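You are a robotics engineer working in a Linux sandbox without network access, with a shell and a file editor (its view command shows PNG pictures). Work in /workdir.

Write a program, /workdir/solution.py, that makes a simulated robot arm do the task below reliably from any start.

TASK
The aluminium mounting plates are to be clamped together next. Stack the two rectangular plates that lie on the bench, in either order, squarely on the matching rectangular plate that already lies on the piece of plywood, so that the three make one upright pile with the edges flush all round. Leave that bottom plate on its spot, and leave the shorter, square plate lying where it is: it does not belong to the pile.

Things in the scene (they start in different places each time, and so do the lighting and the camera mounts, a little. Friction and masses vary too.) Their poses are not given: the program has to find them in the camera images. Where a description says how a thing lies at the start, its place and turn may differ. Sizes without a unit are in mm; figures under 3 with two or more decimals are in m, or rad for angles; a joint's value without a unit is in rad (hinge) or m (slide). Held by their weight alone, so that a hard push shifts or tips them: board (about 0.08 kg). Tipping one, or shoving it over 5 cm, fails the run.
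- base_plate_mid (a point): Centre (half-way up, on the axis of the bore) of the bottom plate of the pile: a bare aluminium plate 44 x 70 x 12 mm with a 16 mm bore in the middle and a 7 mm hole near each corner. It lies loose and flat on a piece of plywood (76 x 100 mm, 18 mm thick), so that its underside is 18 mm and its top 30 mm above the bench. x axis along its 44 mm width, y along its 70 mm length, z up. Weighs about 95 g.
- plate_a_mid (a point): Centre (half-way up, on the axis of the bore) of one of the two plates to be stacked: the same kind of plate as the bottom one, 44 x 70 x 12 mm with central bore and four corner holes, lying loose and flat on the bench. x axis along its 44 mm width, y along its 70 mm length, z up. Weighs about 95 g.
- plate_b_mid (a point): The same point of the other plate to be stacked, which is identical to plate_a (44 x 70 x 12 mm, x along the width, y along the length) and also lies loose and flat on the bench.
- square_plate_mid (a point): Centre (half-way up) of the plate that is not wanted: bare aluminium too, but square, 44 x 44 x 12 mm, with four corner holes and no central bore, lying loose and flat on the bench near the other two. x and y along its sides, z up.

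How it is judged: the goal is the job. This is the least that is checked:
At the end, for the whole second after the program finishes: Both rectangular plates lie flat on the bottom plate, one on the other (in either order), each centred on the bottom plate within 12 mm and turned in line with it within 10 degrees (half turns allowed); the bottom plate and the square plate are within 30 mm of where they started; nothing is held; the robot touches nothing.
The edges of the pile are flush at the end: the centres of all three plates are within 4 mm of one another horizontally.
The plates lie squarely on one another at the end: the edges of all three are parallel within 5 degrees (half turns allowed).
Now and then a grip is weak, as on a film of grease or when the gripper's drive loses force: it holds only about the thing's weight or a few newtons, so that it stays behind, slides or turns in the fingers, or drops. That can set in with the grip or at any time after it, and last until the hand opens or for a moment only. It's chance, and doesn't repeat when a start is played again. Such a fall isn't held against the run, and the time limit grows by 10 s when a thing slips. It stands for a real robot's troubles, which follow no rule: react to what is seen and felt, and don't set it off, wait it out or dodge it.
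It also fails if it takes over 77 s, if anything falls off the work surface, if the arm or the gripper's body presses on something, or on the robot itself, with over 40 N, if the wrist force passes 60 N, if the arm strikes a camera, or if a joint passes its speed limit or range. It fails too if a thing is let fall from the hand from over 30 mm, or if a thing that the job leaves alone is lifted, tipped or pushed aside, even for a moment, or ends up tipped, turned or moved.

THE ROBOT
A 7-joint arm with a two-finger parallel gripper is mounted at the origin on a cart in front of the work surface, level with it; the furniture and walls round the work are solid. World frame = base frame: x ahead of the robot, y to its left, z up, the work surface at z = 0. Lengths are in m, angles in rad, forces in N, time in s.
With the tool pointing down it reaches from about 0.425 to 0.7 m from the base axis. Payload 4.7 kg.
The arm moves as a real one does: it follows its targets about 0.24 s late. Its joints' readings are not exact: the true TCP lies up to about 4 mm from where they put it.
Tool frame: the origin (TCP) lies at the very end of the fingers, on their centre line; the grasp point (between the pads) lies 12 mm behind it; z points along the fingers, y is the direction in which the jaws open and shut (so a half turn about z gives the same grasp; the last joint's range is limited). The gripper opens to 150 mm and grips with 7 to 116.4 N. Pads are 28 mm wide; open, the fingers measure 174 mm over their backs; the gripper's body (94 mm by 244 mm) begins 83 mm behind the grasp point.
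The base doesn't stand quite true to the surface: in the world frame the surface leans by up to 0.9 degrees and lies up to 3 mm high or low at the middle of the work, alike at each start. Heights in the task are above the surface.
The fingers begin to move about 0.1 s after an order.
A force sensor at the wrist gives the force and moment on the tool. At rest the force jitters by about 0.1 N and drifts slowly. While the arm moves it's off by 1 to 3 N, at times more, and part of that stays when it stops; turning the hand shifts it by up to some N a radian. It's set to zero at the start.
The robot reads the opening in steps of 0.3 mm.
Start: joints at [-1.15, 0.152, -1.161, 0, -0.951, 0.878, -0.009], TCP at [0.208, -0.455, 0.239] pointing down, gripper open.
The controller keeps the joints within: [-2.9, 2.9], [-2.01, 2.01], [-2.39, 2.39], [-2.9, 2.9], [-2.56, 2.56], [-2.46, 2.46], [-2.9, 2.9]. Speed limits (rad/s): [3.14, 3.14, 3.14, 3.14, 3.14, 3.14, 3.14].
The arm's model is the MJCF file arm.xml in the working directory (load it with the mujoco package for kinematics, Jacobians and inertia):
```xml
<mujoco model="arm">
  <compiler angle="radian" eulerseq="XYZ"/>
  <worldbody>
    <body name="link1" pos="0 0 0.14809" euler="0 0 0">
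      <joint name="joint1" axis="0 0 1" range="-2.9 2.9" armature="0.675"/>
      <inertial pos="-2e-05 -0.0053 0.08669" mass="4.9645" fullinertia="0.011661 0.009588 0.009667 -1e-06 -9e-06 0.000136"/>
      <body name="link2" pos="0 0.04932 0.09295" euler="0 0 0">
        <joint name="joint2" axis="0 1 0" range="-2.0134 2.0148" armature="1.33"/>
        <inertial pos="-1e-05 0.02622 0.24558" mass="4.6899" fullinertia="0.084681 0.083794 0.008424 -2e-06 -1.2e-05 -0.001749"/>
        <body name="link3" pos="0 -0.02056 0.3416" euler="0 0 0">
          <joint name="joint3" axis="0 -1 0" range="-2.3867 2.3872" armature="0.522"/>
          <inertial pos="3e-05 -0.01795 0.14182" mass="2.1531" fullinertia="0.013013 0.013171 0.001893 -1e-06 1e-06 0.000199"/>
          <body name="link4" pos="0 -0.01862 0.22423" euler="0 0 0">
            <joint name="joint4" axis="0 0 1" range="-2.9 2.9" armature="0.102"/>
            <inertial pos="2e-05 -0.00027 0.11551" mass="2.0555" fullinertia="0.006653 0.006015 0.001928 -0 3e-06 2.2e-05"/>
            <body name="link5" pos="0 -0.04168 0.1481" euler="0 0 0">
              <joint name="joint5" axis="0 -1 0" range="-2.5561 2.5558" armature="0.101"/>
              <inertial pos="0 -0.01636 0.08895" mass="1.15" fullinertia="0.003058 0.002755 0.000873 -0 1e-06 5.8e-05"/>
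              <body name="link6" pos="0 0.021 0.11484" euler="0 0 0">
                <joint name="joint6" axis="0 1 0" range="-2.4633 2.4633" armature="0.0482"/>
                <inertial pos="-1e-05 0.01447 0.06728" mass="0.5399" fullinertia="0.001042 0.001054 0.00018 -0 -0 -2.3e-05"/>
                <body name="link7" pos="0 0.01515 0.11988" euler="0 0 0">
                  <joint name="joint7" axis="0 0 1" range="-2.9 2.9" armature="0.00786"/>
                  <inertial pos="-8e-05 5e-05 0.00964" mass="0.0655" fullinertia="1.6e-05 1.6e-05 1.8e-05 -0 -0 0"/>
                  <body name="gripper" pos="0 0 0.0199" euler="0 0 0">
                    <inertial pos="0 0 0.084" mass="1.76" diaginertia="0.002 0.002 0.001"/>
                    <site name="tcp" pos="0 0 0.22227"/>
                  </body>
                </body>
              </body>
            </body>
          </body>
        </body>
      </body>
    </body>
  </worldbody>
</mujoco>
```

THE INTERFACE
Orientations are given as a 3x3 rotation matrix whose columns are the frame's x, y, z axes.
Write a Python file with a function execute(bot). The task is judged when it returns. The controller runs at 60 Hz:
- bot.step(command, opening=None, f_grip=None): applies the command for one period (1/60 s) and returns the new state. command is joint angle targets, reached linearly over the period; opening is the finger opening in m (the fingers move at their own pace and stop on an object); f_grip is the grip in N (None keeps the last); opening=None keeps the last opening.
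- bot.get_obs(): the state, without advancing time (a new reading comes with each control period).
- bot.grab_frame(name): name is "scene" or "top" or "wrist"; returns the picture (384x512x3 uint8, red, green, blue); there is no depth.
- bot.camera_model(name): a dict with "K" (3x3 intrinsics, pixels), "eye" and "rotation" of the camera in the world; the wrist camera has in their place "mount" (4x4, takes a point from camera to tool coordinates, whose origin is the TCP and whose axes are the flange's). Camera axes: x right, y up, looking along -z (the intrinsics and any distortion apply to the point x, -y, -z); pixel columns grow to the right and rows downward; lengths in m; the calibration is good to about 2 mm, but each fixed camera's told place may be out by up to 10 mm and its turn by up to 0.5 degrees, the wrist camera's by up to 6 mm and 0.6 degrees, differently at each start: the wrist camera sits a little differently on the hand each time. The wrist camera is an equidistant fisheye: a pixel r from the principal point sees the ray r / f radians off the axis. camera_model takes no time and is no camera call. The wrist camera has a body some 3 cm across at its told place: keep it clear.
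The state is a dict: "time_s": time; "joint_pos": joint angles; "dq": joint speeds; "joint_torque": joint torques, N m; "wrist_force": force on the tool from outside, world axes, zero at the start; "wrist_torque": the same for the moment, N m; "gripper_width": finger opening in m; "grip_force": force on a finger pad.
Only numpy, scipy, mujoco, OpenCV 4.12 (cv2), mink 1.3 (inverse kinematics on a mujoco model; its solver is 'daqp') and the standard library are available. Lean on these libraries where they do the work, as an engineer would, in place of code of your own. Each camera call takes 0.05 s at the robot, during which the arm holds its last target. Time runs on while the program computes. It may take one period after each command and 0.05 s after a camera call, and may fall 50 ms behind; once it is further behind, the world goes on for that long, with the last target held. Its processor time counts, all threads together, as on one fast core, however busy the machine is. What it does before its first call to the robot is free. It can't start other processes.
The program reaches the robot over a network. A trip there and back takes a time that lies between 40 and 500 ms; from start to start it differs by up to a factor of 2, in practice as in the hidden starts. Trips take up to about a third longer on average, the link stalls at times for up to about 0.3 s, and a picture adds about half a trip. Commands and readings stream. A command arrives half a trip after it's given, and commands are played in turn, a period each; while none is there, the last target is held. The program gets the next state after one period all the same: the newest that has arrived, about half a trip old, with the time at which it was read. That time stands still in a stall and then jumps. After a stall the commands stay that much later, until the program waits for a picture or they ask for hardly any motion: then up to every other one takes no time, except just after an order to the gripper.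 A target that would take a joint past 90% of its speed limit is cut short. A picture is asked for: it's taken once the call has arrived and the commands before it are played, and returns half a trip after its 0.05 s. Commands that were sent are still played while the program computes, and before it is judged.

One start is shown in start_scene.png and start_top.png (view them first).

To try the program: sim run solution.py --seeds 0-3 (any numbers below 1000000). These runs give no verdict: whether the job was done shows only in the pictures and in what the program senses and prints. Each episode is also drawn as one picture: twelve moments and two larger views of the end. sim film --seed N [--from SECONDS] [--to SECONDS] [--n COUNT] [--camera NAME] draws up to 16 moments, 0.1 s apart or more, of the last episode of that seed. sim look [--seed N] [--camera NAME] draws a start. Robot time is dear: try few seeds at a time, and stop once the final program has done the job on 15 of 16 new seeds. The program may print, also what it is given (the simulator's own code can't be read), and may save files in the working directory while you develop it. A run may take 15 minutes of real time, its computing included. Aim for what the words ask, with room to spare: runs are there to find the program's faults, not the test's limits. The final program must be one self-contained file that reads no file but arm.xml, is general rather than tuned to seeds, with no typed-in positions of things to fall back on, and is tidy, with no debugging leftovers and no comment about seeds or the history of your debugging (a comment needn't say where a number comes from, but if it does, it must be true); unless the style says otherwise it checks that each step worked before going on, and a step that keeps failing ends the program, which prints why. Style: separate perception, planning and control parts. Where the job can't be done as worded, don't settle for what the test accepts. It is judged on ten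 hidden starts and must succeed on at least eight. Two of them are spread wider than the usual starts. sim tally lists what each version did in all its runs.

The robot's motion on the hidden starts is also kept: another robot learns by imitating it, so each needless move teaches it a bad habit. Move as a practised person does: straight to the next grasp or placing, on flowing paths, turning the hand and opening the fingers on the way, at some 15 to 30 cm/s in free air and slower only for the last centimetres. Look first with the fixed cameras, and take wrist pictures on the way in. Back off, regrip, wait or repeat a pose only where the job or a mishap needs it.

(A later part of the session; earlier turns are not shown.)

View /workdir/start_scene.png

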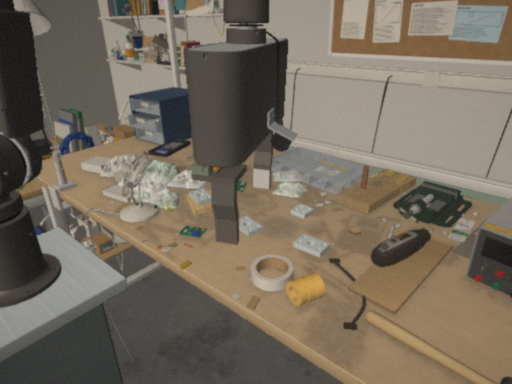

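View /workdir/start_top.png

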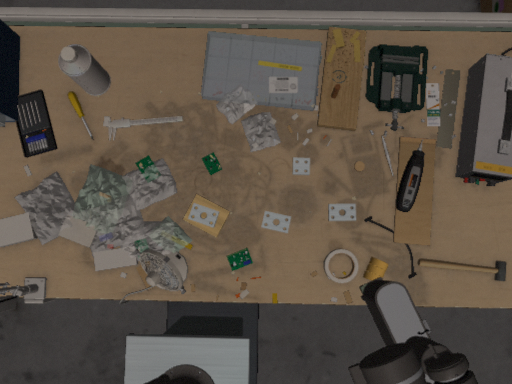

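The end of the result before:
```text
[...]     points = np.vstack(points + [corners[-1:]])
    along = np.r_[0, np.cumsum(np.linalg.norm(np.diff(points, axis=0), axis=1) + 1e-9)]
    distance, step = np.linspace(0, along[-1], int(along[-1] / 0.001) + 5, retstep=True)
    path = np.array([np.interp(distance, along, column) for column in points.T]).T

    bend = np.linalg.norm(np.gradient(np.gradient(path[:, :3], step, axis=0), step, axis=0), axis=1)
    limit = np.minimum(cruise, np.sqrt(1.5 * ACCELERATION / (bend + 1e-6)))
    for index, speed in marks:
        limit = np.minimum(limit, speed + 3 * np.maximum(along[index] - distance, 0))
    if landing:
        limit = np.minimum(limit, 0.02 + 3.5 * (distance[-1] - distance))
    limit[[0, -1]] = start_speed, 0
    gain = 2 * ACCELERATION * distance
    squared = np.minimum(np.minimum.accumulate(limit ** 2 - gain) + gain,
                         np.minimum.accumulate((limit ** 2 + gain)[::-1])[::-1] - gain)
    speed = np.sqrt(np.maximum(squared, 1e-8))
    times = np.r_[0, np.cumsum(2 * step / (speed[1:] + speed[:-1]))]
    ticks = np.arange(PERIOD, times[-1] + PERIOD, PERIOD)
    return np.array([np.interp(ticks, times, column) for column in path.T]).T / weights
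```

```bash
cd /workdir && sed -n 1,330p solution.py
```

```bash
cd /workdir && sed -n 330,700p solution.py
```

```bash
cd /workdir && sed -n 700,1100p solution.py; cat dev/tail.py dev/fault.py; sim tally
```

```text
"""Stack the two loose mounting plates flush on the plate that lies on the plywood.

The top camera finds the plates.  The wrist camera measures each one on the way in and,
just before it is set down, measures it in the fingers and the pile in the same picture,
so that the errors of the camera's mount and of the joint readings cancel.

A plate's frame lies in the middle of its top face, x along its length, z up.  The hand's
frame is the tool frame turned half round its x axis, so that its z points up as well.
A posture is the hand's pose as (x, y, z, yaw, tilt about world x, tilt about world y).
"""
from collections import deque
from dataclasses import dataclass

import cv2
import mink
import mujoco
import numpy as np
from scipy.interpolate import CubicHermiteSpline
from scipy.optimize import least_squares

cv2.setNumThreads(1)

LENGTH, WIDTH, THICKNESS = 0.070, 0.044, 0.012
BOARD_THICKNESS = 0.018
FINGER_WIDTH, FINGER_THICKNESS = 0.028, 0.012
BODY_HALF_SIZE, BODY_HEIGHT = np.array([0.047, 0.122]), 0.095  # its underside above the tips
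INNER_REACH, OUTER_REACH = 0.425, 0.7
PERIOD = 1 / 60


class Mishap(Exception):
    """A step went wrong in a way that another try may mend."""


class Blocked(Mishap):
    """Something stood in the hand's way."""


class GiveUp(Exception):
    """The job cannot be finished."""


# ======================================== Geometry ========================================

TOOL_TO_HAND = np.diag([1.0, -1.0, -1.0, 1.0])


def frame(position=(0, 0, 0), rotvec=(0, 0, 0)):
    pose = np.eye(4)
    pose[:3, :3] = cv2.Rodrigues(np.array(rotvec, float))[0]
    pose[:3, 3] = position
    return pose


def turn(yaw):
    return frame(rotvec=(0, 0, yaw))


def raised(pose, height):
    return frame((0, 0, height)) @ pose


def transform(pose, points):
    return points @ pose[:3, :3].T + pose[:3, 3]


def box(xs, ys, zs):
    return np.array([(x, y, z) for x in xs for y in ys for z in zs])


def heading(pose):
    return np.arctan2(pose[1, 0], pose[0, 0])


def wrap(angle, period=2 * np.pi):
    return (angle + period / 2) % period - period / 2


def level(pose):
    return frame(pose[:3, 3], (0, 0, heading(pose)))


def pose_of(posture):
    return frame(posture[:3], (*posture[4:], 0)) @ turn(posture[3])


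def posture_of(pose, near_yaw):
    axis = np.cross([0, 0, 1], pose[:3, 2])
    tilt = axis / np.sinc(np.arccos(min(pose[2, 2], 1.0)) / np.pi)
    yaw = heading(frame(rotvec=-tilt) @ pose)
    return np.r_[pose[:3, 3], near_yaw + wrap(yaw - near_yaw), tilt[:2]]


def above(posture, height):
    return posture + [0, 0, height, 0, 0, 0]


def misalignment(a, b):
    """Horizontal distance and angle between two plates, half turns allowed."""
    return np.linalg.norm(a[:2, 3] - b[:2, 3]), abs(wrap(heading(a) - heading(b), np.pi))


# ======================================= Perception =======================================

class Shape:
    """The edges of a top face: points, with normals that point away from the material."""

    def __init__(self, length, width, holes=()):
        self.half = np.array([length, width]) / 2
        points, normals = [], []
        for across, along in ((0, 1), (1, 0)):
            reach = self.half[along] - 0.002
            for step in np.linspace(-reach, reach, int(reach / 0.001)):
                for normal in (np.eye(3)[across], -np.eye(3)[across]):
                    points.append(normal * self.half[across] + np.eye(3)[along] * step)
                    normals.append(normal)
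        for x, y, radius in holes:
            for angle in np.linspace(0, 2 * np.pi, round(radius / 0.0003), endpoint=False):
                outward = np.array([np.cos(angle), np.sin(angle), 0])
                points.append([x, y, 0] + radius * outward)
                normals.append(-outward)
        self.points, self.normals = np.array(points), np.array(normals)

    def margin(self, cell):
        return int(np.hypot(*self.half) / cell) + 2

    def template(self, yaw, cell):
        """The brightness gradients that the shape shows on a horizontal grid."""
        margin = self.margin(cell)
        spots = transform(turn(yaw), self.points)[:, :2] / cell + margin
        slopes = -transform(turn(yaw), self.normals)[:, :2] / len(spots)
        grid = np.zeros((2 * margin + 1, 2 * margin + 1, 2), np.float32)
        for corner in np.ndindex(2, 2):
            index = spots.astype(int) + corner
            share = np.prod(1 - abs(spots - index), axis=1)
            np.add.at(grid, tuple(index.T), slopes * share[:, None])
        return grid


def corner_holes(x, y):
    return [(a * x, b * y, 0.004) for a in (-1, 1) for b in (-1, 1)]


# Sizes as measured in wrist pictures, where outlines and holes look slightly enlarged.
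PLATE = Shape(LENGTH + 0.0004, WIDTH + 0.0004, [(0, 0, 0.0085)] + corner_holes(0.025, 0.012))
SQUARE = Shape(WIDTH + 0.0004, WIDTH + 0.0004, corner_holes(0.012, 0.012))
BOARD = Shape(0.100, 0.076)


def sample(image, pixels):
    return cv2.remap(image, pixels.astype(np.float32), None, cv2.INTER_LINEAR)


@dataclass
class Camera:
    intrinsics: np.ndarray
    pose: np.ndarray
    fisheye: bool = False

    def project(self, points):
        rays = (points - self.pose[:3, 3]) @ self.pose[:3, :3] * (1, -1, -1)
        radius = np.hypot(rays[..., 0], rays[..., 1]) + 1e-12
        scale = np.arctan2(radius, rays[..., 2]) / radius if self.fisheye else 1 / rays[..., 2]
        focal, centre = np.diag(self.intrinsics)[:2], self.intrinsics[:2, 2]
        return rays[..., :2] * scale[..., None] * focal + centre


@dataclass
class Fit:
    pose: np.ndarray
    agreeing: int  # edge points found where the pose puts them
    visible: int   # edge points that the hand does not hide

    def holds(self, count, share):
        return self.agreeing >= max(count, share * self.visible)


class View:
    """One picture, with its camera and a mask of the pixels that the hand leaves clear."""

    def __init__(self, image, camera, clear=None):
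        self.camera = camera
        self.clear = np.ones(image.shape[:2], np.float32) if clear is None else clear
        self.colour = np.log(image.astype(np.float32) + 8)
        red, _, blue = cv2.split(self.colour)
        self.metal = 1.5 * blue - 0.5 * red  # aluminium is brighter and bluer than the bench
        self.wood = 1.5 * (red - blue)       # plywood is warmer than the bench
        self.shine = image @ np.float32([-0.25, 0, 1])  # like metal, but linear, for exact edges

    def likeness(self, plates):
        """How near each pixel's colour is to that of the given plates, from 0 to 1."""
        colour = cv2.GaussianBlur(self.colour, (0, 0), 0.5)
        bare = box([-0.017, 0.017], [-0.004, 0, 0.004], [0])
        pixels = self.camera.project(np.array([transform(plate, bare) for plate in plates]))
        change = colour - np.median(sample(colour, pixels), axis=(0, 1))
        shade = change.mean(2)
        tint = np.linalg.norm(change - shade[..., None], axis=2)
        return np.exp(-(tint / 0.07) ** 2 - (shade / 0.3) ** 2)

    def match(self, channel, shape, centre, reach, yaws, cell, count=1):
        """The best (score, pose) pairs for a level shape near centre, by edge directions."""
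        margin = shape.margin(cell)
        steps = [int(r / cell) + margin for r in np.broadcast_to(reach, 2)]
        xs, ys = (c + cell * np.arange(-n, n + 1) for c, n in zip(centre, steps))
        grid = np.stack(np.broadcast_arrays(xs[:, None], ys, centre[2]), axis=-1)
        pixels = self.camera.project(grid)
        slopes = np.stack(np.gradient(cv2.GaussianBlur(sample(channel, pixels), (0, 0), 0.6)), -1)
        strength = np.sqrt((slopes ** 2).sum(-1) + 0.04 ** 2)
        slopes *= ((sample(self.clear, pixels) > 0.99) / strength)[..., None]
        scores = np.array([cv2.matchTemplate(slopes, shape.template(yaw, cell), cv2.TM_CCORR)
                           for yaw in yaws])
        best, grid, found = scores.max(0), grid[margin:-margin, margin:-margin], []
        for _ in range(count):
            i, j = np.unravel_index(best.argmax(), best.shape)
            found.append((best[i, j], frame(grid[i, j], (0, 0, yaws[scores[:, i, j].argmax()]))))
            best[np.linalg.norm(grid - grid[i, j], axis=-1) < 0.03] = -1
        return found

    def fit(self, shape, guess, spread, searches=(4, 3, 2, 2)):
        """Pull a shape's edges onto the picture's, by robust Gauss-Newton steps.

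        spread is the guess's uncertainty along and about its own axes, searches the search
        radius in pixels of each round.  A seventh unknown takes up the edges' common bloom.
        """
        prior = np.diag(np.r_[spread, 0.3] ** -2.0)
        state = np.zeros(7)
        for search in searches:
            pose = guess @ frame(state[:3], state[3:6])
            points = transform(pose, shape.points)
            pixels = self.camera.project(points)
            motion = np.stack([self.camera.project(points + 1e-5 * axis) - pixels
                               for axis in pose[:3, :3].T], axis=-1) / 1e-5
            tangents = np.einsum("nij,nj->ni", motion, np.cross([0, 0, 1], shape.normals))
            normals = tangents[:, ::-1] * (-1, 1) / np.linalg.norm(tangents, axis=1)[:, None]
            offsets, sharp, visible = self._edges(pixels, normals, search)
            shift = np.einsum("ni,nij->nj", normals, motion)
            jacobian = np.c_[shift, np.cross(shape.points, shift), np.ones(len(shift))]
            errors, step = offsets - state[6], np.zeros(7)
            for scale in search * np.array([0.5, 0.25, 0.2]):
                weights = sharp / (1 + ((errors - jacobian @ step) / scale) ** 2) ** 2 / 0.4 ** 2
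                step = np.linalg.solve(jacobian.T @ (jacobian * weights[:, None]) + prior,
                                       jacobian.T @ (weights * errors) - prior @ state)
            state += step
        agreeing = sharp & (abs(errors - jacobian @ step) < 0.8)
        return Fit(guess @ frame(state[:3], state[3:6]), agreeing.sum(), visible.sum())

    def _edges(self, pixels, normals, search):
        """Offset along each normal to the steepest fall in brightness, and whether it counts."""
        steps = np.arange(-search - 1, search + 1.1, 0.5)
        lines = pixels[:, None] + steps[:, None] * normals[:, None]
        values, clear = sample(self.shine, lines), sample(self.clear, lines) > 0.99
        falls = (values[:, :-2] - values[:, 2:]) * (clear[:, :-2] & clear[:, 2:])
        steps, rows = steps[1:-1], np.arange(len(pixels))
        peak = 1 + (falls * np.exp(-0.3 * (steps / search) ** 2))[:, 1:-1].argmax(1)
        before, at, after = (falls[rows, peak + k] for k in (-1, 0, 1))
        between = 0.5 * (before - after) / np.minimum(before - 2 * at + after, -1e-6)
        middle = clear.shape[1] // 2
        visible = clear[:, middle - 3:middle + 4].all(1)
        sharp = visible & (at > 0.04 * values[rows, peak])
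        return steps[peak] + 0.5 * np.clip(between, -1, 1), sharp, visible


class WristCamera:
    """The wrist camera's place on the hand, and what the hand hides from it."""

    # Parts of the hand in the hand's frame, surveyed from wrist pictures.
    BRACKET_HOLES = np.r_[box([-0.0599], [-0.00785, 0.00785], [0.11965]),
                          box([-0.0454], [-0.00785, 0.00785], [0.12585])]
    BRACKET = np.r_[box([-0.0649], [-0.0134, 0.0134], [0.1175]),
                    box([-0.0345], [-0.0134, 0.0134], [0.1305])]
    BODY_RIM = box([-0.0286], np.linspace(-0.13, 0.13, 17), [0.1145])
    FINGER = (((0, 0.012), (0, 0.045)), ((0.003, 0.025), (0.045, 0.08)), ((0.003, 0.07), (0.08, 0.095)))

    def __init__(self, model, image):
        self.intrinsics, self.size = np.array(model["K"]), image.shape[:2]
        self.mount = TOOL_TO_HAND @ np.array(model["mount"])
        self._calibrate(image)

    def at(self, hand):
        return Camera(self.intrinsics, hand @ self.mount, fisheye=True)

    def _calibrate(self, image):
        """Correct the told mount by the four dark holes in the bracket below the camera."""
        grey = image.astype(np.float32).mean(2)
        shade = np.log(grey + 10)
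        dark = cv2.GaussianBlur(shade, (0, 0), 4) - cv2.GaussianBlur(shade, (0, 0), 2)
        expected = self.at(np.eye(4)).project(self.BRACKET_HOLES)
        shifts = box(range(-48, 49, 2), range(-48, 49, 2), [0])[:, None, :2]
        scores = sample(cv2.dilate(dark, np.ones((7, 7))), expected + shifts).min(1)
        holes = []
        for u, v in np.rint(expected + shifts[scores.argmax()]).astype(int):
            du, dv = cv2.minMaxLoc(dark[v - 7:v + 8, u - 7:u + 8])[3]
            u, v = u + du - 7, v + dv - 7
            patch = grey[v - 6:v + 7, u - 6:u + 7]
            depth = (np.median(patch) - patch) / (np.median(patch) - patch.min() + 1e-6)
            blob = cv2.moments(np.clip(depth - 0.25, 1e-9, 0.4))
            holes.append((u - 6 + blob["m10"] / blob["m00"], v - 6 + blob["m01"] / blob["m00"]))

        def errors(change):
            camera = Camera(self.intrinsics, self.mount @ frame(change[:3], change[3:]), True)
            return np.r_[(camera.project(self.BRACKET_HOLES) - holes).ravel() / 0.3,
                         change[:3] / 0.004, change[3:] / 0.004]

        result = least_squares(errors, np.zeros(6), x_scale=0.001)
        if abs(result.fun[:8]).max() < 5:
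            self.mount = self.mount @ frame(result.x[:3], result.x[3:])
        else:
            print("The bracket's holes were not found: the told camera mount is used.")

    def clear_mask(self, opening, held=None):
        """1 where the camera sees past bracket, body, fingers and the held plate, else 0."""
        project = self.at(np.eye(4)).project
        solids = [self.BRACKET]
        for side in (-1, 1):
            for across, heights in self.FINGER:
                solids.append(box([-0.015, 0.015], side * (opening / 2 + np.array(across)), heights))
        if held is not None:
            solids.append(transform(held, box([-0.037, 0.037], [-0.023, 0.023], [-THICKNESS, 0])))
        outlines = [cv2.convexHull(np.rint(project(solid)).astype(np.int32)) for solid in solids]
        rim = project(self.BODY_RIM)
        outlines.append(np.rint(np.r_[rim, rim[[-1, 0]] + (0, self.size[0])]).astype(np.int32))
        mask = np.ones(self.size, np.float32)
        for outline in outlines:
            cv2.fillPoly(mask, [outline], 0)
        return cv2.erode(mask, np.ones((3, 3)))

    def view(self, image, hand, opening, held=None):
        return View(image, self.at(hand), self.clear_mask(opening, held))
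```

```text

def top_view(model, image):
    pose = frame(model["eye"])
    pose[:3, :3] = model["rotation"]
    return View(image, Camera(np.array(model["K"]), pose))


ALL_YAWS = np.radians(np.arange(0, 180, 6))
PLAINLY_SEEN, PARTLY_SEEN = 0.8, 0.45  # match scores


def find_from_above(view, channel, shape):
    """Likely places of a shape in and about the arm's reach, best first, as (score, pose)."""
    yaws = ALL_YAWS[:15] if shape is SQUARE else ALL_YAWS
    found = view.match(channel, shape, (0.53, 0, THICKNESS), (0.23, 0.55), yaws, 0.003, count=10)
    return [(score, pose) for score, pose in found if score > PARTLY_SEEN
            and INNER_REACH - 0.06 < np.linalg.norm(pose[:2, 3]) < OUTER_REACH + 0.08]


def apart_from(found, poses):
    return [(score, pose) for score, pose in found
            if all(misalignment(pose, other)[0] > WIDTH for other in poses)]


def refine_from_above(view, shape, pose, height):
    """Slide a pose along its line of sight to the given height, and fit it there."""
    eye = view.camera.pose[:3, 3]
    ray = pose[:3, 3] - eye
    guess = frame(eye + ray * (height - eye[2]) / ray[2], (0, 0, heading(pose)))
    return view.fit(shape, guess, [0.003, 0.003, 1e-5, 1e-5, 1e-5, 0.06], (2, 2)).pose


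@dataclass(eq=False)
class Thing:
    shape: Shape
    pose: np.ndarray
    covered: bool = False   # partly hidden by litter
    measured: bool = False  # by the wrist camera
    fallen: bool = False    # the pose only says roughly where to look

    def __post_init__(self):
        self.spot = self.pose  # where it first lay: a free place to put it aside


def survey(view):
    """The bottom plate, the two loose plates, and the things to leave alone."""
    plates = [pose for score, pose in find_from_above(view, view.metal, PLATE)[:3] if score > PLAINLY_SEEN]
    squares = apart_from(find_from_above(view, view.metal, SQUARE), plates)[:1]
    plain = len(plates)
    if 0 < plain < 3:
        taken = plates + [pose for score, pose in squares if score > PLAINLY_SEEN]
        hidden = apart_from(find_from_above(view, view.likeness(plates), PLATE), taken)
        plates += [pose for _, pose in hidden[:3 - plain]]
    if len(plates) < 3:
        raise GiveUp(f"only {len(plates)} of the three rectangular plates can be seen")

    boards = [view.match(view.wood, BOARD, pose[:3, 3], 0.018,
                         heading(pose) + np.radians(np.arange(-25, 26, 5)), 0.003)[0] for pose in plates]
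    bottom = int(np.argmax([score for score, _ in boards]))
    if boards[bottom][0] < PARTLY_SEEN:
        raise GiveUp("none of the plates lies on the plywood")
    fixtures = [Thing(BOARD, raised(boards[bottom][1], BOARD_THICKNESS - THICKNESS))]
    fixtures += [Thing(SQUARE, refine_from_above(view, SQUARE, pose, THICKNESS))
                 for _, pose in apart_from(squares, plates)]
    found = []
    for index, pose in enumerate(plates):
        pose = refine_from_above(view, PLATE, pose, THICKNESS + BOARD_THICKNESS * (index == bottom))
        found.append(Thing(PLATE, pose, covered=index >= plain))
    return found.pop(bottom), found, fixtures


def find_clutter(view):
    """Points (x, y, depth) on the bulky things between the robot and the work, which may be tall.

    The depth grows from the edge of the clutter and from the edge of the work.
    """
    cell = 0.007
    grid = np.stack(np.broadcast_arrays(np.arange(0.28, 0.7, cell)[:, None],
                                        np.arange(-0.45, 0.45, cell), BODY_HEIGHT), axis=-1)
    pixels = view.camera.project(grid)
    warmth = sample(cv2.blur(view.wood, (3, 3)), pixels)
    texture = sample(cv2.blur(abs(view.metal - cv2.blur(view.metal, (3, 3))), (5, 5)), pixels)
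    covered = (warmth < np.percentile(warmth, 65) - 0.08) | (texture > 2 * np.percentile(texture, 30))
    dense = cv2.blur(covered.astype(np.float32), (15, 15)) > 0.75
    bulky = covered & (cv2.dilate(dense.astype(np.uint8), np.ones((13, 13))) > 0)
    bulky = cv2.morphologyEx(bulky.astype(np.uint8), cv2.MORPH_CLOSE, np.ones((3, 3)))
    depth = np.minimum(2 * cell * cv2.distanceTransform(bulky, cv2.DIST_L2, 3),
                       INNER_REACH - np.linalg.norm(grid[..., :2], axis=-1))
    return np.dstack([grid[..., :2], depth])[depth > 0]


def measure_plate(view, expected, doubt, height_doubt, shape=PLATE):
    """Pose of a flat-lying plate within doubt of where it is expected, or None."""
    turns = int(np.ceil(doubt / 0.007))
    yaws = heading(expected) + np.radians(4) * np.arange(-turns, turns + 1)
    _, guess = view.match(view.metal, shape, expected[:3, 3], doubt, yaws, 0.0015)[0]
    fit = view.fit(shape, guess, [0.003, 0.003, height_doubt, 0.01, 0.01, 0.05])
    return level(fit.pose) if fit.holds(30, 0.35) else None


def measure_held(view, hand, expected):
    """Pose in the hand of the held plate, or None if it has turned or slid far."""
    firm = view.fit(PLATE, hand @ expected, [0.003, 0.003, 0.001, 0.005, 0.005, 0.01])
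    slid = view.fit(PLATE, hand @ expected, [0.005, 0.003, 0.004, 0.005, 0.02, 0.01], (8, 5, 3, 2, 2))
    fit = slid if slid.agreeing > 1.1 * firm.agreeing else firm
    return level(np.linalg.inv(hand) @ fit.pose) if fit.holds(18, 0.55) else None


def find_fallen(view, centre, bench, known):
    """Pose of a plate near centre, flat or leaning, that is none of the known ones, or None."""
    def is_new(pose):
        return all(misalignment(pose, other)[0] > 0.02 or pose[2, 3] > other[2, 3] + THICKNESS / 2
                   for other in known)

    best, best_merit = None, 0
    for height in bench + THICKNESS * np.array([1, 2.5, 4]):
        for _, guess in view.match(view.metal, PLATE, (*centre, height), 0.09, ALL_YAWS, 0.0025, 3):
            for tilt in ((0, 0), (0.3, 0), (-0.3, 0), (0, 0.3), (0, -0.3)):
                leaning = any(tilt)
                spread = [0.01, 0.01, 0.02, *[0.2 if leaning else 0.01] * 2, 0.1]
                fit = view.fit(PLATE, guess @ frame(rotvec=(*tilt, 0)), spread, (7, 5, 3, 2, 2))
                merit = fit.agreeing * (0.85 if leaning else 1)
                if fit.holds(60, 0.65) and merit > best_merit and is_new(fit.pose):
                    best, best_merit = fit.pose, merit
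    return best


# ======================================== Planning ========================================

CRUISE, TURN_RATE, ACCELERATION = 0.28, 2.1, 0.7
GRIP_DEPTH = 0.0095      # fingertips below the plate's top face, so clear of what it lies on
LOOK_HEIGHT = 0.085      # hand above the grasp when a loose plate is measured
CARRY_CLEARANCE = 0.020  # carried plate above the pile
PRESS = 0.0012           # aimed below the expected touch; pressing harder drags the plate
WRIST_RANGE = 2.5        # turns of the last joint beyond this are avoided


@dataclass
class Grasp:
    in_hand: np.ndarray  # the plate's pose in the hand
    span: float          # the plate's size between the pads
    opening: float


@dataclass
class Waypoint:
    posture: np.ndarray
    rounding: float = 0.0  # how far before and after it the corner is rounded
    speed: float = CRUISE  # not exceeded from here on


def wrist_turn(posture):
    return posture[3] - np.pi - np.arctan2(posture[1], posture[0])


def turning(start, end):
    """Cost of turning the hand from one posture to another."""
    return abs(end[3] - start[3]) + 30 * max(abs(wrist_turn(end)) - WRIST_RANGE, 0)


def hand_postures(plate, in_hand):
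    """The two postures, half a turn apart, that put a held plate at the given pose."""
    untwisted = np.pi + np.arctan2(plate[1, 3], plate[0, 3])
    return [posture_of(plate @ turn(half) @ np.linalg.inv(in_hand), untwisted) for half in (0, np.pi)]


def nearest_posture(start, plate, in_hand):
    return min(hand_postures(plate, in_hand), key=lambda posture: turning(start, posture))


def placing_posture(start, target, in_hand):
    """Of the ways to lay a held plate on target, one with little turning and the camera ahead."""
    travel = target[:2, 3] - start[:2]
    travel /= max(np.linalg.norm(travel), 0.05)
    return min(hand_postures(target, in_hand),
               key=lambda p: turning(start, p) + 2.5 * travel @ (np.cos(p[3]), np.sin(p[3])))


def finger_clearance(posture, opening, obstacles):
    """Least horizontal gap between the open fingertips and the obstacles that reach up to them."""
    across = opening / 2 + np.array([0, FINGER_THICKNESS / 2, FINGER_THICKNESS])
    along = np.linspace(-0.5, 0.5, 7) * FINGER_WIDTH
    tips = transform(pose_of(posture), box(along, np.r_[across, -across], [0]))
    gaps = [np.inf]
    for obstacle in obstacles:
        local = transform(np.linalg.inv(obstacle.pose), tips)
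        outside = np.maximum(abs(local[:, :2]) - obstacle.shape.half, 0)
        gaps += list(np.linalg.norm(outside, axis=1)[local[:, 2] < 0.001])
    return min(gaps)


def intrusion(postures, clutter):
    """For each posture, how deep the gripper's body, with a margin, reaches over the clutter."""
    postures = np.atleast_2d(postures)
    dx, dy = clutter[:, 0] - postures[:, :1], clutter[:, 1] - postures[:, 1:2]
    cos, sin = np.cos(postures[:, 3:4]), np.sin(postures[:, 3:4])
    half = BODY_HALF_SIZE + 0.015
    under = (abs(cos * dx + sin * dy) < half[0]) & (abs(cos * dy - sin * dx) < half[1])
    return (under * clutter[:, 2]).max(axis=1, initial=0)


def choose_grasp(start, plate, target, obstacles, clutter, shunned):
    """A grasp and its posture: across the plate's middle with little turning, where there is room.

    The plate is gripped end to end if that keeps the body off the clutter or the fingers off the
    neighbours, or if the span across it is shunned for having been blocked.
    """
    options = []
    for yaw, span, shifts, penalty in ((0, WIDTH, (0, -0.01, 0.01, -0.02, 0.02), 0),
                                       (np.pi / 2, LENGTH, (0, -0.009, 0.009), 3)):
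        for shift in shifts:
            in_hand = frame((shift, 0, GRIP_DEPTH), (0, 0, yaw))
            for posture in hand_postures(plate, in_hand):
                placing = placing_posture(posture, target, in_hand)
                cost = (turning(start, posture) + turning(posture, placing) + penalty + 400 * abs(shift)
                        + 20 * (span == shunned) + sum((intrusion([posture, placing], clutter) / 0.017) ** 2))
                for play in (0.012, 0.009, 0.007, 0.005):
                    gap = finger_clearance(posture, span + 2 * play, obstacles)
                    tightness = 200 * (0.012 - play) + 500 * max(0.009 - gap, 0) + 30 * (gap < 0.002)
                    options.append((cost + tightness, Grasp(in_hand, span, span + 2 * play), posture))
    return min(options, key=lambda option: option[0])[1:]


def choose_viewpoint(camera, mask, clutter, start, over, plate, doubt, share):
    """The posture, level with over and least out of the way, that shows a share of the plate."""
    offsets = box(np.linspace(-0.1, 0.1, 21), np.linspace(-0.1, 0.1, 21), [0])
    postures = over + np.pad(offsets, ((0, 0), (0, 3)))
    errors = doubt * np.array([(1, 0, 0), (-1, 0, 0), (0, 1, 0), (0, -1, 0)])
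    points = transform(plate, PLATE.points[::5] + errors[:, None])
    pixels = camera.at(pose_of(over)).project(points.reshape(-1, 3) - offsets[:, None])
    shown = sample(mask, pixels).reshape(len(offsets), len(errors), -1).mean(2).min(1)
    way = (np.linalg.norm(postures[:, :3] - start[:3], axis=1)
           + np.linalg.norm(postures[:, :3] - plate[:3, 3], axis=1) + 0.15 * np.linalg.norm(offsets, axis=1))
    cost = way - 0.02 * shown + np.maximum(share - shown, 0) + 100 * intrusion(postures, clutter) ** 2
    return postures[cost.argmin()]


def trajectory(start, waypoints, start_speed=0.0, cruise=CRUISE, landing=False):
    """Postures, one per period, along the waypoints with rounded corners; ends at rest."""
    weights = np.r_[1, 1, 1, [CRUISE / TURN_RATE] * 3]
    corners = np.array([start] + [w.posture for w in waypoints]) * weights
    legs = np.linalg.norm(np.diff(corners, axis=0), axis=1) + 1e-9
    u = np.linspace(0, 1, 21)[:, None]
    points, marks = [corners[:1]], []
    for i, waypoint in enumerate(waypoints[:-1], 1):
        room = 0.5 * legs[i] if i < len(waypoints) - 1 else 0.7 * legs[i]
        entry = corners[i] + (corners[i - 1] - corners[i]) * min(waypoint.rounding / legs[i - 1], 0.5)
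        leave = corners[i] + (corners[i + 1] - corners[i]) * min(waypoint.rounding, room) / legs[i]
        points.append((1 - u) ** 2 * entry + 2 * u * (1 - u) * corners[i] + u ** 2 * leave)
        marks.append((21 * i - 10, waypoint.speed))
    points = np.vstack(points + [corners[-1:]])
    along = np.r_[0, np.cumsum(np.linalg.norm(np.diff(points, axis=0), axis=1) + 1e-9)]
    distance, step = np.linspace(0, along[-1], int(along[-1] / 0.001) + 5, retstep=True)
    path = np.array([np.interp(distance, along, column) for column in points.T]).T

    bend = np.linalg.norm(np.gradient(np.gradient(path[:, :3], step, axis=0), step, axis=0), axis=1)
    limit = np.minimum(cruise, np.sqrt(1.5 * ACCELERATION / (bend + 1e-6)))
    for index, speed in marks:
        limit = np.minimum(limit, speed + 3 * np.maximum(along[index] - distance, 0))
    if landing:
        limit = np.minimum(limit, 0.02 + 3.5 * (distance[-1] - distance))
    limit[[0, -1]] = start_speed, 0
    gain = 2 * ACCELERATION * distance
    squared = np.minimum(np.minimum.accumulate(limit ** 2 - gain) + gain,
                         np.minimum.accumulate((limit ** 2 + gain)[::-1])[::-1] - gain)
    speed = np.sqrt(np.maximum(squared, 1e-8))
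    times = np.r_[0, np.cumsum(2 * step / (speed[1:] + speed[:-1]))]
    ticks = np.arange(PERIOD, times[-1] + PERIOD, PERIOD)
    return np.array([np.interp(ticks, times, column) for column in path.T]).T / weights


def set_out(start, height, end, clutter):
    """Waypoints on the way to end: straight up to a height, and turning clear of the clutter."""
    waypoints = []
    if height - start[2] > 0.012:
        start = above(start, height - start[2])
        waypoints.append(Waypoint(start, rounding=0.03))
    middles = np.tile((start + end) / 2, (3, 1))
    middles[1:, 3] = start[3], end[3]
    depths = [intrusion(np.r_[np.linspace(start, middle, 9), np.linspace(middle, end, 9)], clutter).sum()
              for middle in middles]
    if min(depths) < depths[0] - 0.04:
        waypoints.append(Waypoint(middles[np.argmin(depths)], rounding=0.05))
    return waypoints


def come_down(goal, height):
    """Waypoints that end in a vertical descent from the given height."""
    return [Waypoint(above(goal, height), rounding=0.025), Waypoint(goal)]


# ======================================== Control =========================================

GRIP_FORCE = 45.0
LIGHT_TOUCH, TOUCH, COLLISION = 1.7, 4.5, 14.0  # rises in the wrist force
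ARM_LAG = 0.24
EXPOSURE = 0.05


class Arm:
    """Streams postures to the robot and watches the force and the fingers as it goes."""

    def __init__(self, bot, model):
        self.bot, self.state = bot, bot.get_obs()
        self.solver, self.reader = mink.Configuration(model), mink.Configuration(model)
        self.solver.update(np.array(self.state["joint_pos"]))
        self.reach = mink.FrameTask("tcp", "site", position_cost=1.0, orientation_cost=0.3)
        self.stance = mink.PostureTask(model, cost=1e-3 * np.array([0, 1, 1, 5, 1, 1, 0]))
        self.stance.set_target_from_configuration(self.solver)
        self.target = posture_of(self.hand(), np.pi + self.solver.q[0] - self.solver.q[6])
        self.speed = 0.0
        self.opening = self.state["gripper_width"]
        self.span = None  # size of what is held
        self.history = deque([self.state], maxlen=24)
        self.picture_times = []

    def hand(self, joints=None):
        self.reader.update(np.array(self.state["joint_pos"] if joints is None else joints))
        return self.reader.get_transform_frame_to_world("tcp", "site").as_matrix() @ TOOL_TO_HAND

    def position(self):
        return self.hand()[:3, 3]

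    def drift(self):
        """How far the hand has moved over the last few readings."""
        return self.position() - self.hand(self.history[-7]["joint_pos"])[:3, 3]

    def step(self, posture=None):
        posture = self.target if posture is None else posture
        self.speed, self.target = np.linalg.norm(posture[:3] - self.target[:3]) / PERIOD, posture
        self.reach.set_target(mink.SE3.from_matrix(pose_of(posture) @ TOOL_TO_HAND))
        move = mink.solve_ik(self.solver, [self.reach, self.stance], 1.0, "daqp", damping=1e-6)
        self.solver.integrate_inplace(move / max(1, abs(move).max() / (2.6 * PERIOD)), 1.0)
        self.state = self.bot.step(self.solver.q.copy(), opening=self.opening, f_grip=GRIP_FORCE)
        self.history.append(self.state)

    def push(self):
        """How much the wrist force has just changed."""
        forces = np.array([state["wrist_force"] for state in self.history])
        return forces[-2:].mean(0) - np.median(forces, axis=0)

    def watch(self):
        if self.span is not None and self.state["gripper_width"] < self.span - 0.004:
            self.span = None
            self.stop_sinking()
            raise Mishap("the plate slipped out of the fingers")
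        if np.linalg.norm(self.push()) > COLLISION:
            self.back_off()
            raise Blocked("the hand ran into something")

    def stop_sinking(self):
        self.step(above(self.target, max(self.position()[2] - self.target[2] - 0.001, 0)))
        self.speed = 0.0

    def back_off(self):
        """Stop pressing, and go back to where the hand was a moment ago."""
        earlier = posture_of(self.hand(self.history[0]["joint_pos"]), self.target[3])
        self.step(posture_of(self.hand(), self.target[3]))
        for posture in trajectory(self.target, [Waypoint(above(earlier, 0.005))]):
            self.step(posture)
        self.wait(lambda: False, 2 * ARM_LAG)

    def wait(self, done, timeout):
        for _ in range(round(timeout / PERIOD)):
            if done():
                return True
            self.step()
        return done()

    def settle(self):
        """Wait until the hand has caught up with its target and is still."""
```

```text
        """Wait until the hand has caught up with its target and is still."""
        self.wait(lambda: np.linalg.norm(self.position() - self.target[:3]) < 0.005
                  and np.linalg.norm(self.drift()) < 0.0012, 1.2)

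    def move(self, waypoints, until=None, opening=None, clear_at=0.0):
        """Follow the waypoints; with until, break off as the lagging hand passes that posture.

        The fingers go to a new opening once their tips are above clear_at.
        """
        postures = trajectory(self.target, waypoints, self.speed)
        if until is not None:
            passing = np.linalg.norm((postures - until)[:, :4], axis=1).argmin()
            postures = postures[:passing + round(0.8 * ARM_LAG / PERIOD)]
        for posture in postures:
            if opening is not None and self.position()[2] > clear_at:
                self.opening = opening
            self.step(posture)
            self.watch()

    def land(self, waypoints, cruise, feel_from, laying=False):
        """Follow waypoints that end going down, and stop at a touch; says whether there was one.

        A touch is felt for from feel_from above the end.  When laying a plate down, the last
        millimetres wait until the hand is right over the spot, the lightest touch counts, and
        the hand creeps on a little past the end until there is one.
        """
        postures = list(trajectory(self.target, waypoints, self.speed, cruise, landing=True))
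        goal, patience = postures[-1], round(1.0 / PERIOD)
        postures += [goal] * round(ARM_LAG / PERIOD)
        if laying:
            postures += [above(goal, -depth) for depth in np.arange(0, 0.004, 0.006 * PERIOD)]
        while postures:
            error = self.position() - goal[:3]
            last_bit = laying and postures[0][2] < goal[2] + 0.003
            astray = np.linalg.norm((error + self.drift())[:2]) if last_bit else 0
            if astray > 0.001 and patience:
                patience -= 1
                self.step()
            elif astray > 0.004:
                self.back_off()
                raise Blocked("something keeps the hand off the spot")
            else:
                self.step(postures.pop(0))
            self.watch()
            if error[2] < feel_from and self.push()[2] > (LIGHT_TOUCH if laying and error[2] < 0.004 else TOUCH):
                self.stop_sinking()
                return True
        return False

    def close(self, span):
        self.opening = 0.0
        self.wait(lambda: self.state["gripper_width"] < span + (0.001 if self.state["grip_force"] else -0.004), 1.0)
        if abs(self.state["gripper_width"] - span) > 0.003:
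            raise Mishap("the fingers did not close on the plate's sides")
        self.span = span

    def open(self, opening):
        width = self.state["gripper_width"]
        self.span, self.opening = None, opening
        if not self.wait(lambda: self.state["gripper_width"] > min(width + 0.004, opening - 0.002), 1.5):
            raise GiveUp("the fingers do not open")

    def picture(self, name):
        image = self.bot.grab_frame(name)
        self.state = self.bot.get_obs()
        self.picture_times.append(self.state["time_s"] - self.history[-1]["time_s"])
        self.history.append(self.state)
        self.speed /= 2
        return image

    def wrist_picture(self):
        """A wrist picture and the hand's pose as it was taken, which may be in motion."""
        for _ in range(3):
            before = self.state
            image = self.picture("wrist")
            states = before, self.state
            asked, answered = before["time_s"], max(self.state["time_s"], before["time_s"] + EXPOSURE)
            joints = CubicHermiteSpline([asked, answered], [state["joint_pos"] for state in states],
                                        [state["dq"] for state in states])
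            # The call takes three half trips and the exposure, which begins after two of them.
            half_trip = (min(self.picture_times[1:]) - EXPOSURE) / 3
            early, late = asked + 2 * half_trip, answered - EXPOSURE - half_trip
            poses = [self.hand(joints(time)) for time in (early, late)]
            if late - early < 0.03 or np.linalg.norm((poses[0] - poses[1])[:3, 3]) < 0.0015:
                break  # otherwise the link stalled, and where the hand was is not known
        return image, self.hand(joints((early + late) / 2 - PERIOD / 4))


# ========================================= The job ========================================

FLUSH, SQUARED = 0.0027, np.radians(2.7)  # a plate that is further out is laid again
TOP_CAMERA_DOUBT, KNOWN_DOUBT = 0.025, 0.008
MOST_MISHAPS, LAST_TRY_AT = 8, 70.0


class Job:
    def __init__(self, bot, model):
        self.bot, self.arm = bot, Arm(bot, model)
        self.camera = WristCamera(bot.camera_model("wrist"), self.arm.picture("wrist"))
        view = self.look_from_above()
        bottom, loose, self.fixtures = survey(view)
        self.clutter = find_clutter(view)
        self.pile = [bottom]
        # A covered plate comes last, when the top camera's error is known; else the shorter way wins.
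        start = self.arm.hand()
        self.loose = sorted(loose, key=lambda plate: (
            plate.covered, misalignment(plate.pose, start)[0] - misalignment(plate.pose, bottom.pose)[0]))
        self.top_camera_error = None
        self.grasp = None
        self.shunned = None  # span of the last grasp that was blocked

    def run(self):
        mishaps = 0
        while True:
            try:
                while self.loose:
                    if self.pick(self.loose[0]):
                        self.place(self.loose[0])
                return self.inspect()
            except Mishap as mishap:
                mishaps += 1
                print(f"{self.arm.state['time_s']:.1f} s: {mishap}")
                if isinstance(mishap, Blocked) and self.grasp:
                    self.shunned = self.grasp.span
                self.recover()
                if mishaps >= MOST_MISHAPS or self.arm.state["time_s"] > LAST_TRY_AT:
                    self.arm.move([Waypoint(above(self.arm.target, 0.05))])
                    raise GiveUp(f"{mishaps} tries failed, the last because {mishap}") from None

    # ---- what is where

    def look_from_above(self):
        return top_view(self.bot.camera_model("top"), self.arm.picture("top"))

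    def doubt(self):
        return TOP_CAMERA_DOUBT if self.top_camera_error is None else KNOWN_DOUBT

    def bench_height(self):
        return self.pile[0].pose[2, 3] - BOARD_THICKNESS - THICKNESS

    def others(self, plate):
        return [thing for thing in self.fixtures + self.pile + self.loose if thing is not plate]

    def other_plates(self, plate):
        return [thing.pose for thing in self.others(plate) if thing.shape is not BOARD]

    def next_layer(self):
        """Where the next plate belongs: on the pile, in line with the bottom plate."""
        bottom, top = self.pile[0].pose, self.pile[-1].pose
        return raised(bottom, top[2, 3] - bottom[2, 3] + THICKNESS)

    def is_flush(self, pose, layers):
        offsets = [misalignment(pose, layer.pose) for layer in layers]
        return (all(shift < FLUSH and angle < SQUARED for shift, angle in offsets)
                and abs(pose[2, 3] - layers[-1].pose[2, 3] - THICKNESS) < THICKNESS / 2)

    def update(self, plate, pose):
        """Take a wrist measurement; the first also corrects all that the top camera saw."""
        if self.top_camera_error is None:
            self.top_camera_error = error = frame(pose[:3, 3] - plate.pose[:3, 3])
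            for thing in self.fixtures + self.pile + self.loose:
                thing.pose, thing.spot = error @ thing.pose, error @ thing.spot
        plate.pose, plate.measured, plate.fallen = pose, True, False

    def travel_height(self):
        return self.pile[-1].pose[2, 3] + THICKNESS - GRIP_DEPTH + CARRY_CLEARANCE

    def plan_grasp(self, plate):
        return choose_grasp(self.arm.target, plate.pose, self.next_layer(), self.others(plate),
                            self.clutter, self.shunned)

    def plan_view(self, over, plate, doubt, share, opening, held=None):
        mask = self.camera.clear_mask(opening, held)
        return choose_viewpoint(self.camera, mask, self.clutter, self.arm.target, over, plate.pose, doubt, share)

    def way_to(self, end, rise=0.015):
        return set_out(self.arm.target, self.travel_height() + rise, end, self.clutter)

    # ---- steps

    def pick(self, plate):
        """Grip a loose plate; False if it turns out to lie on the pile as it should."""
        arm = self.arm
        if plate.fallen:
            self.find_again(plate)
            if self.is_flush(plate.pose, self.pile):
                self.pile.append(self.loose.pop(0))
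                return False
        else:
            self.look_on_the_way(plate)
        self.grasp, goal = self.plan_grasp(plate)
        arm.opening = self.grasp.opening
        if arm.land(come_down(goal, 0.04), cruise=0.16, feel_from=0.02):
            if arm.position()[2] > goal[2] + 0.004:
                arm.back_off()
                raise Blocked("a finger came down on something")
            arm.move([Waypoint(above(arm.target, THICKNESS - GRIP_DEPTH + 0.001))])
            arm.settle()
        arm.close(self.grasp.span)
        lies = np.linalg.inv(arm.hand()) @ plate.pose
        self.grasp.in_hand[[0, 2], 3] = lies[[0, 2], 3]
        return True

    def look_on_the_way(self, plate):
        arm, doubt = self.arm, self.doubt()
        grasp, goal = self.plan_grasp(plate)
        viewpoint = self.plan_view(above(goal, LOOK_HEIGHT), plate, doubt / 2, 0.45, grasp.opening)
        arm.move(self.way_to(viewpoint) + [Waypoint(viewpoint, 0.04, speed=0.12), Waypoint(above(goal, 0.04))],
                 until=viewpoint, opening=grasp.opening, clear_at=self.pile[-1].pose[2, 3] + 0.005)
        view = self.camera.view(*arm.wrist_picture(), grasp.opening)
        pose = measure_plate(view, plate.pose, doubt, 0.005 if self.top_camera_error is None else 0.002)
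        if pose is not None:
            self.update(plate, pose)
        elif not plate.covered or self.top_camera_error is None:
            raise Mishap("the plate is not where it was expected")

    def place(self, plate):
        arm, grasp, top = self.arm, self.grasp, self.pile[-1]
        goal = placing_posture(arm.target, self.next_layer(), grasp.in_hand)
        over = above(goal, CARRY_CLEARANCE)
        viewpoint = self.plan_view(over, top, 0.004, 0.65, grasp.span, grasp.in_hand)
        arm.move(self.way_to(viewpoint, rise=0) + [Waypoint(viewpoint, 0.03, speed=0.05), Waypoint(over)],
                 until=viewpoint)

        image, hand = arm.wrist_picture()
        arm.watch()
        held = measure_held(self.camera.view(image, hand, grasp.span), hand, grasp.in_hand)
        if held is None:
            raise Mishap("the plate has shifted in the fingers")
        pose = measure_plate(self.camera.view(image, hand, grasp.span, held), top.pose, 0.02,
                             0.001 if top.measured else 0.004)
        if pose is None:
            raise Mishap("the pile cannot be made out")
        self.update(top, pose)
        if len(self.pile) > 1 and not self.is_flush(pose, self.pile[:-1]):
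            self.recover()
            self.loose.insert(0, self.pile.pop())
            raise Mishap("the middle plate is out of line")

        goal = nearest_posture(goal, self.next_layer(), held)
        arm.land(come_down(above(goal, -PRESS), 0.017), cruise=0.14, feel_from=0.013, laying=True)
        plate.pose = level(arm.hand() @ held)
        plate.pose[2, 3] = top.pose[2, 3] + THICKNESS
        arm.open(grasp.span + 0.018)

        image, hand = arm.wrist_picture()
        pose = measure_plate(self.camera.view(image, hand, arm.opening), plate.pose, 0.003, 0.0007)
        if pose is None or not self.is_flush(pose, self.pile):
            raise Mishap("the plate did not come to lie flush")
        self.update(plate, pose)
        self.pile.append(self.loose.pop(0))

    def inspect(self):
        """Draw the hand clear of the finished pile, and check it in full view."""
        arm, top = self.arm, self.pile[-1]
        viewpoint = self.plan_view(np.r_[arm.target[:2], self.travel_height() + 0.03, arm.target[3:]],
                                   top, 0.002, 0.8, arm.opening)
        arm.move(self.way_to(viewpoint) + [Waypoint(viewpoint)])
        arm.settle()
        pose = measure_plate(self.camera.view(*arm.wrist_picture(), arm.opening), top.pose, 0.01, 0.001)
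        if pose is None or not self.is_flush(pose, self.pile[:-1]):
            self.loose.append(self.pile.pop())
            raise Mishap("the top plate is out of line")
        self.update(top, pose)
        offsets = np.array([misalignment(self.pile[i].pose, self.pile[i - 1].pose) for i in range(3)])
        print(f"Stacked: centres within {1000 * offsets[:, 0].max():.1f} mm, "
              f"edges within {np.degrees(offsets[:, 1].max()):.1f} degrees.")

    # ---- mishaps

    def recover(self):
        """Empty the hand, and mark the plate in work as one to be looked for again."""
        if not self.loose:
            return
        arm, plate = self.arm, self.loose[0]
        if arm.span is not None:
            self.put_aside(plate)
        if arm.opening == 0:
            plate.pose = frame((*arm.position()[:2], self.bench_height() + THICKNESS))
            arm.open(self.grasp.opening)
        plate.fallen = True

    def put_aside(self, plate):
        """Lower the held plate, however it hangs, onto the spot where it first lay."""
        arm = self.arm
        goal = nearest_posture(arm.target, plate.spot, self.grasp.in_hand)
        over = above(goal, self.travel_height() + 0.015 - goal[2])
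        try:
            arm.move(self.way_to(over) + [Waypoint(over)])
            arm.land([Waypoint(goal)], cruise=0.04, feel_from=0.04, laying=True)
        except Blocked as mishap:
            raise GiveUp(f"the plate cannot be put aside: {mishap}") from None
        except Mishap as mishap:
            print(f"{arm.state['time_s']:.1f} s: {mishap}")

    def find_again(self, plate):
        """Look for a plate with the wrist camera, and failing that with the top camera first."""
        if self.search_with_wrist(plate):
            return
        arm = self.arm
        azimuth = np.arctan2(arm.target[1], arm.target[0])
        aside = turn(0.6 if azimuth > -0.3 else -0.6) @ pose_of(arm.target)
        arm.move([Waypoint(np.r_[aside[:2, 3], 0.2, posture_of(aside, arm.target[3])[3], 0, 0])])
        arm.settle()
        error = np.eye(4) if self.top_camera_error is None else self.top_camera_error
        view = self.look_from_above()
        found = [(score, error @ pose) for score, pose in find_from_above(view, view.metal, PLATE)]
        for _, pose in apart_from(found, self.other_plates(plate))[:1]:
            plate.pose = pose
        if not self.search_with_wrist(plate):
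            raise Mishap("the plate cannot be found")

    def search_with_wrist(self, plate):
        arm = self.arm
        over = np.r_[plate.pose[:2, 3], self.bench_height() + 0.13, arm.target[3], 0, 0]
        viewpoint = self.plan_view(over, plate, 0.03, 0.9, arm.opening)
        arm.move(self.way_to(viewpoint) + [Waypoint(viewpoint)])
        arm.settle()
        view = self.camera.view(*arm.wrist_picture(), arm.opening)
        for thing in self.others(plate):  # the fall may have nudged its neighbours on the bench
            if thing.shape is not BOARD and thing not in self.pile and not thing.fallen:
                pose = measure_plate(view, thing.pose, 0.015, 0.001, thing.shape)
                if pose is not None:
                    self.update(thing, pose)
        pose = find_fallen(view, plate.pose[:2, 3], self.bench_height(), self.other_plates(plate))
        if pose is not None:
            self.update(plate, pose)
        return pose is not None


def execute(bot):
    model = mujoco.MjModel.from_xml_path("arm.xml")
    try:
        Job(bot, model).run()
    except GiveUp as reason:
        print(f"Stopped: {reason}.")

# ---- development recorder
import pickle as _pk, time as _tm, zlib as _zl
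np.set_printoptions(precision=1,suppress=True,linewidth=170)
_D={'im':[],'log':[],'ev':[]}
FAULT=globals().get('FAULT')
class _Rec:
    def __init__(s,b): s.b=b; s.camera_model=b.camera_model; s.get_obs=b.get_obs; s.arm=None
    def step(s,q,opening=None,f_grip=None):
        if FAULT: opening,f_grip=FAULT(s,opening,f_grip)
        o=s.b.step(q,opening=opening,f_grip=f_grip); _D['log'].append(dict(o,cmd=q,op=opening)); return o
    def grab_frame(s,n):
        a=s.b.get_obs(); im=s.b.grab_frame(n); _D['im'].append(dict(n=n,im=im,pre=a,post=s.b.get_obs(),i=len(_D['log']))); return im
def _spy(name):
    f=globals()[name]
    def g(*a):
        r=f(*a); v=a[0]; _D['ev'].append((name,len(_D['im'])-1,v.camera,v.clear.astype(np.uint8),a[1:],r))
        e=a[2] if name=='measure_held' else a[1]
        if name=='find_fallen': print('  ',name,None if r is None else (r[:3,3]*1e3,np.degrees(np.arccos(min(1,r[2,2])))))
        else: print(f"   {_D['im'][-1]['post']['time_s']:.1f}",name,None if r is None else f"{r[:3,3]*1e3} d={(r-e)[:3,3]*1e3} {np.degrees(wrap(heading(r)-heading(e),np.pi)):.1f}",_last[0].agreeing,_last[0].visible)
        return r
    globals()[name]=g
for _n in('measure_plate','measure_held','find_fallen'): _spy(_n)
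_last=[None];_fit=View.fit
def _f(*a,**k): _last[0]=_fit(*a,**k); return _last[0]
View.fit=_f
_land=Arm.land
def _l(s,w,**k):
    r=_land(s,w,**k); print(f"   {s.state['time_s']:.1f} land",r,(s.position()-w[-1].posture[:3])*1e3); return r
Arm.land=_l
def execute(bot):
    b=_Rec(bot);_D['cams']={n:bot.camera_model(n) for n in('top','wrist')}
    try:
        j=Job(b,mujoco.MjModel.from_xml_path('arm.xml'));b.job=j;first=j.pile[0].pose.copy();sq=[t.pose for t in j.fixtures[1:]]
        _D['mount']=j.camera.mount;print('   mount',j.camera.mount[:3,3]*1e3,_D['cams']['wrist']['mount'][:3,3]*1e3,_D['cams']['wrist']['K'][[0,0,1],[0,2,2]])
        try: j.run()
        except GiveUp as e: print('GIVEUP',e)
        a=j.arm;print('   done at',a.state['time_s']);_D['end']=len(_D['log'])
        a.move([Waypoint(above(a.target,.04),.03),Waypoint(np.r_[.25,-.48,.22,a.target[3]-.8,0,0])]);a.settle()
        v=j.look_from_above();p=refine_from_above(v,PLATE,raised(first,.024),.054);_D['truth']=(first,p)
        print('   TOPCHECK',(p-first)[:2,3]*1e3,round(np.degrees(wrap(heading(p)-heading(first),np.pi)),1),'square',[misalignment(refine_from_above(v,SQUARE,s,.012),s)[0]*1e3 for s in sq])
    finally:
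        k=_zl.crc32(_D['cams']['top']['eye'].tobytes())%10000;print('   id',k);_pk.dump(_D,open(f'dev/r{k}.pkl','wb'))

_F={'n':0,'left':0}
def FAULT(s,op,f):
    j=getattr(s,'job',None)
    if j is None: return op,f
    a=j.arm
    if _F['left']>0:
        _F['left']-=1; return _F['w'],f
    if a.span and _F['n']<len(PLAN) and len(j.pile)>=PLAN[_F['n']][0]:
        kind,x=PLAN[_F['n']][1:]
        d=np.linalg.norm(a.position()[:2]-j.pile[0].pose[:2,3]); z=a.target[2]-j.bench_height()
        if (kind=='lift' and z>x) or (kind=='near' and d<x and z>.03):
            _F.update(n=_F['n']+1,left=12,w=a.span+.003); print(f"   {a.state['time_s']:.1f} INJECT",kind,x); return _F['w'],f
    return op,f
version 1, probe0.py: 1 runs, on seeds 0; peak wrist force 4 N, highest fall 0 mm, largest shift of a thing to be left alone 0 mm
version 2, probe1.py: 1 runs, on seeds 0; peak wrist force 24 N, highest fall 0 mm, largest shift of a thing to be left alone 2 mm
version 3, devrun.py: 2 runs, on seeds 1-2; peak wrist force 14 N, highest fall 0 mm, largest shift of a thing to be left alone 0 mm
version 4, devrun.py: 3 runs, on seeds 3-5; peak wrist force 37 N, highest fall 13 mm, largest shift of a thing to be left alone 0 mm
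version 5, devrun.py: 3 runs, on seeds 4-5,61; peak wrist force 13 N, highest fall 0 mm, largest shift of a thing to be left alone 0 mm
version 6, devrun.py: 5 runs, on seeds 5-9; peak wrist force 8 N, highest fall 0 mm, largest shift of a thing to be left alone 0 mm
version 7, devrun.py: 1 runs, on seeds 10; peak wrist force 24 N, highest fall 35 mm, largest shift of a thing to be left alone 0 mm
version 8, devrun.py: 1 runs, on seeds 12; peak wrist force 7 N, highest fall 23 mm, largest shift of a thing to be left alone 0 mm
version 9, devrun.py: 1 runs, on seeds 16; peak wrist force 9 N, highest fall 0 mm, largest shift of a thing to be left alone 0 mm
The program as it stands hasn't run.
```

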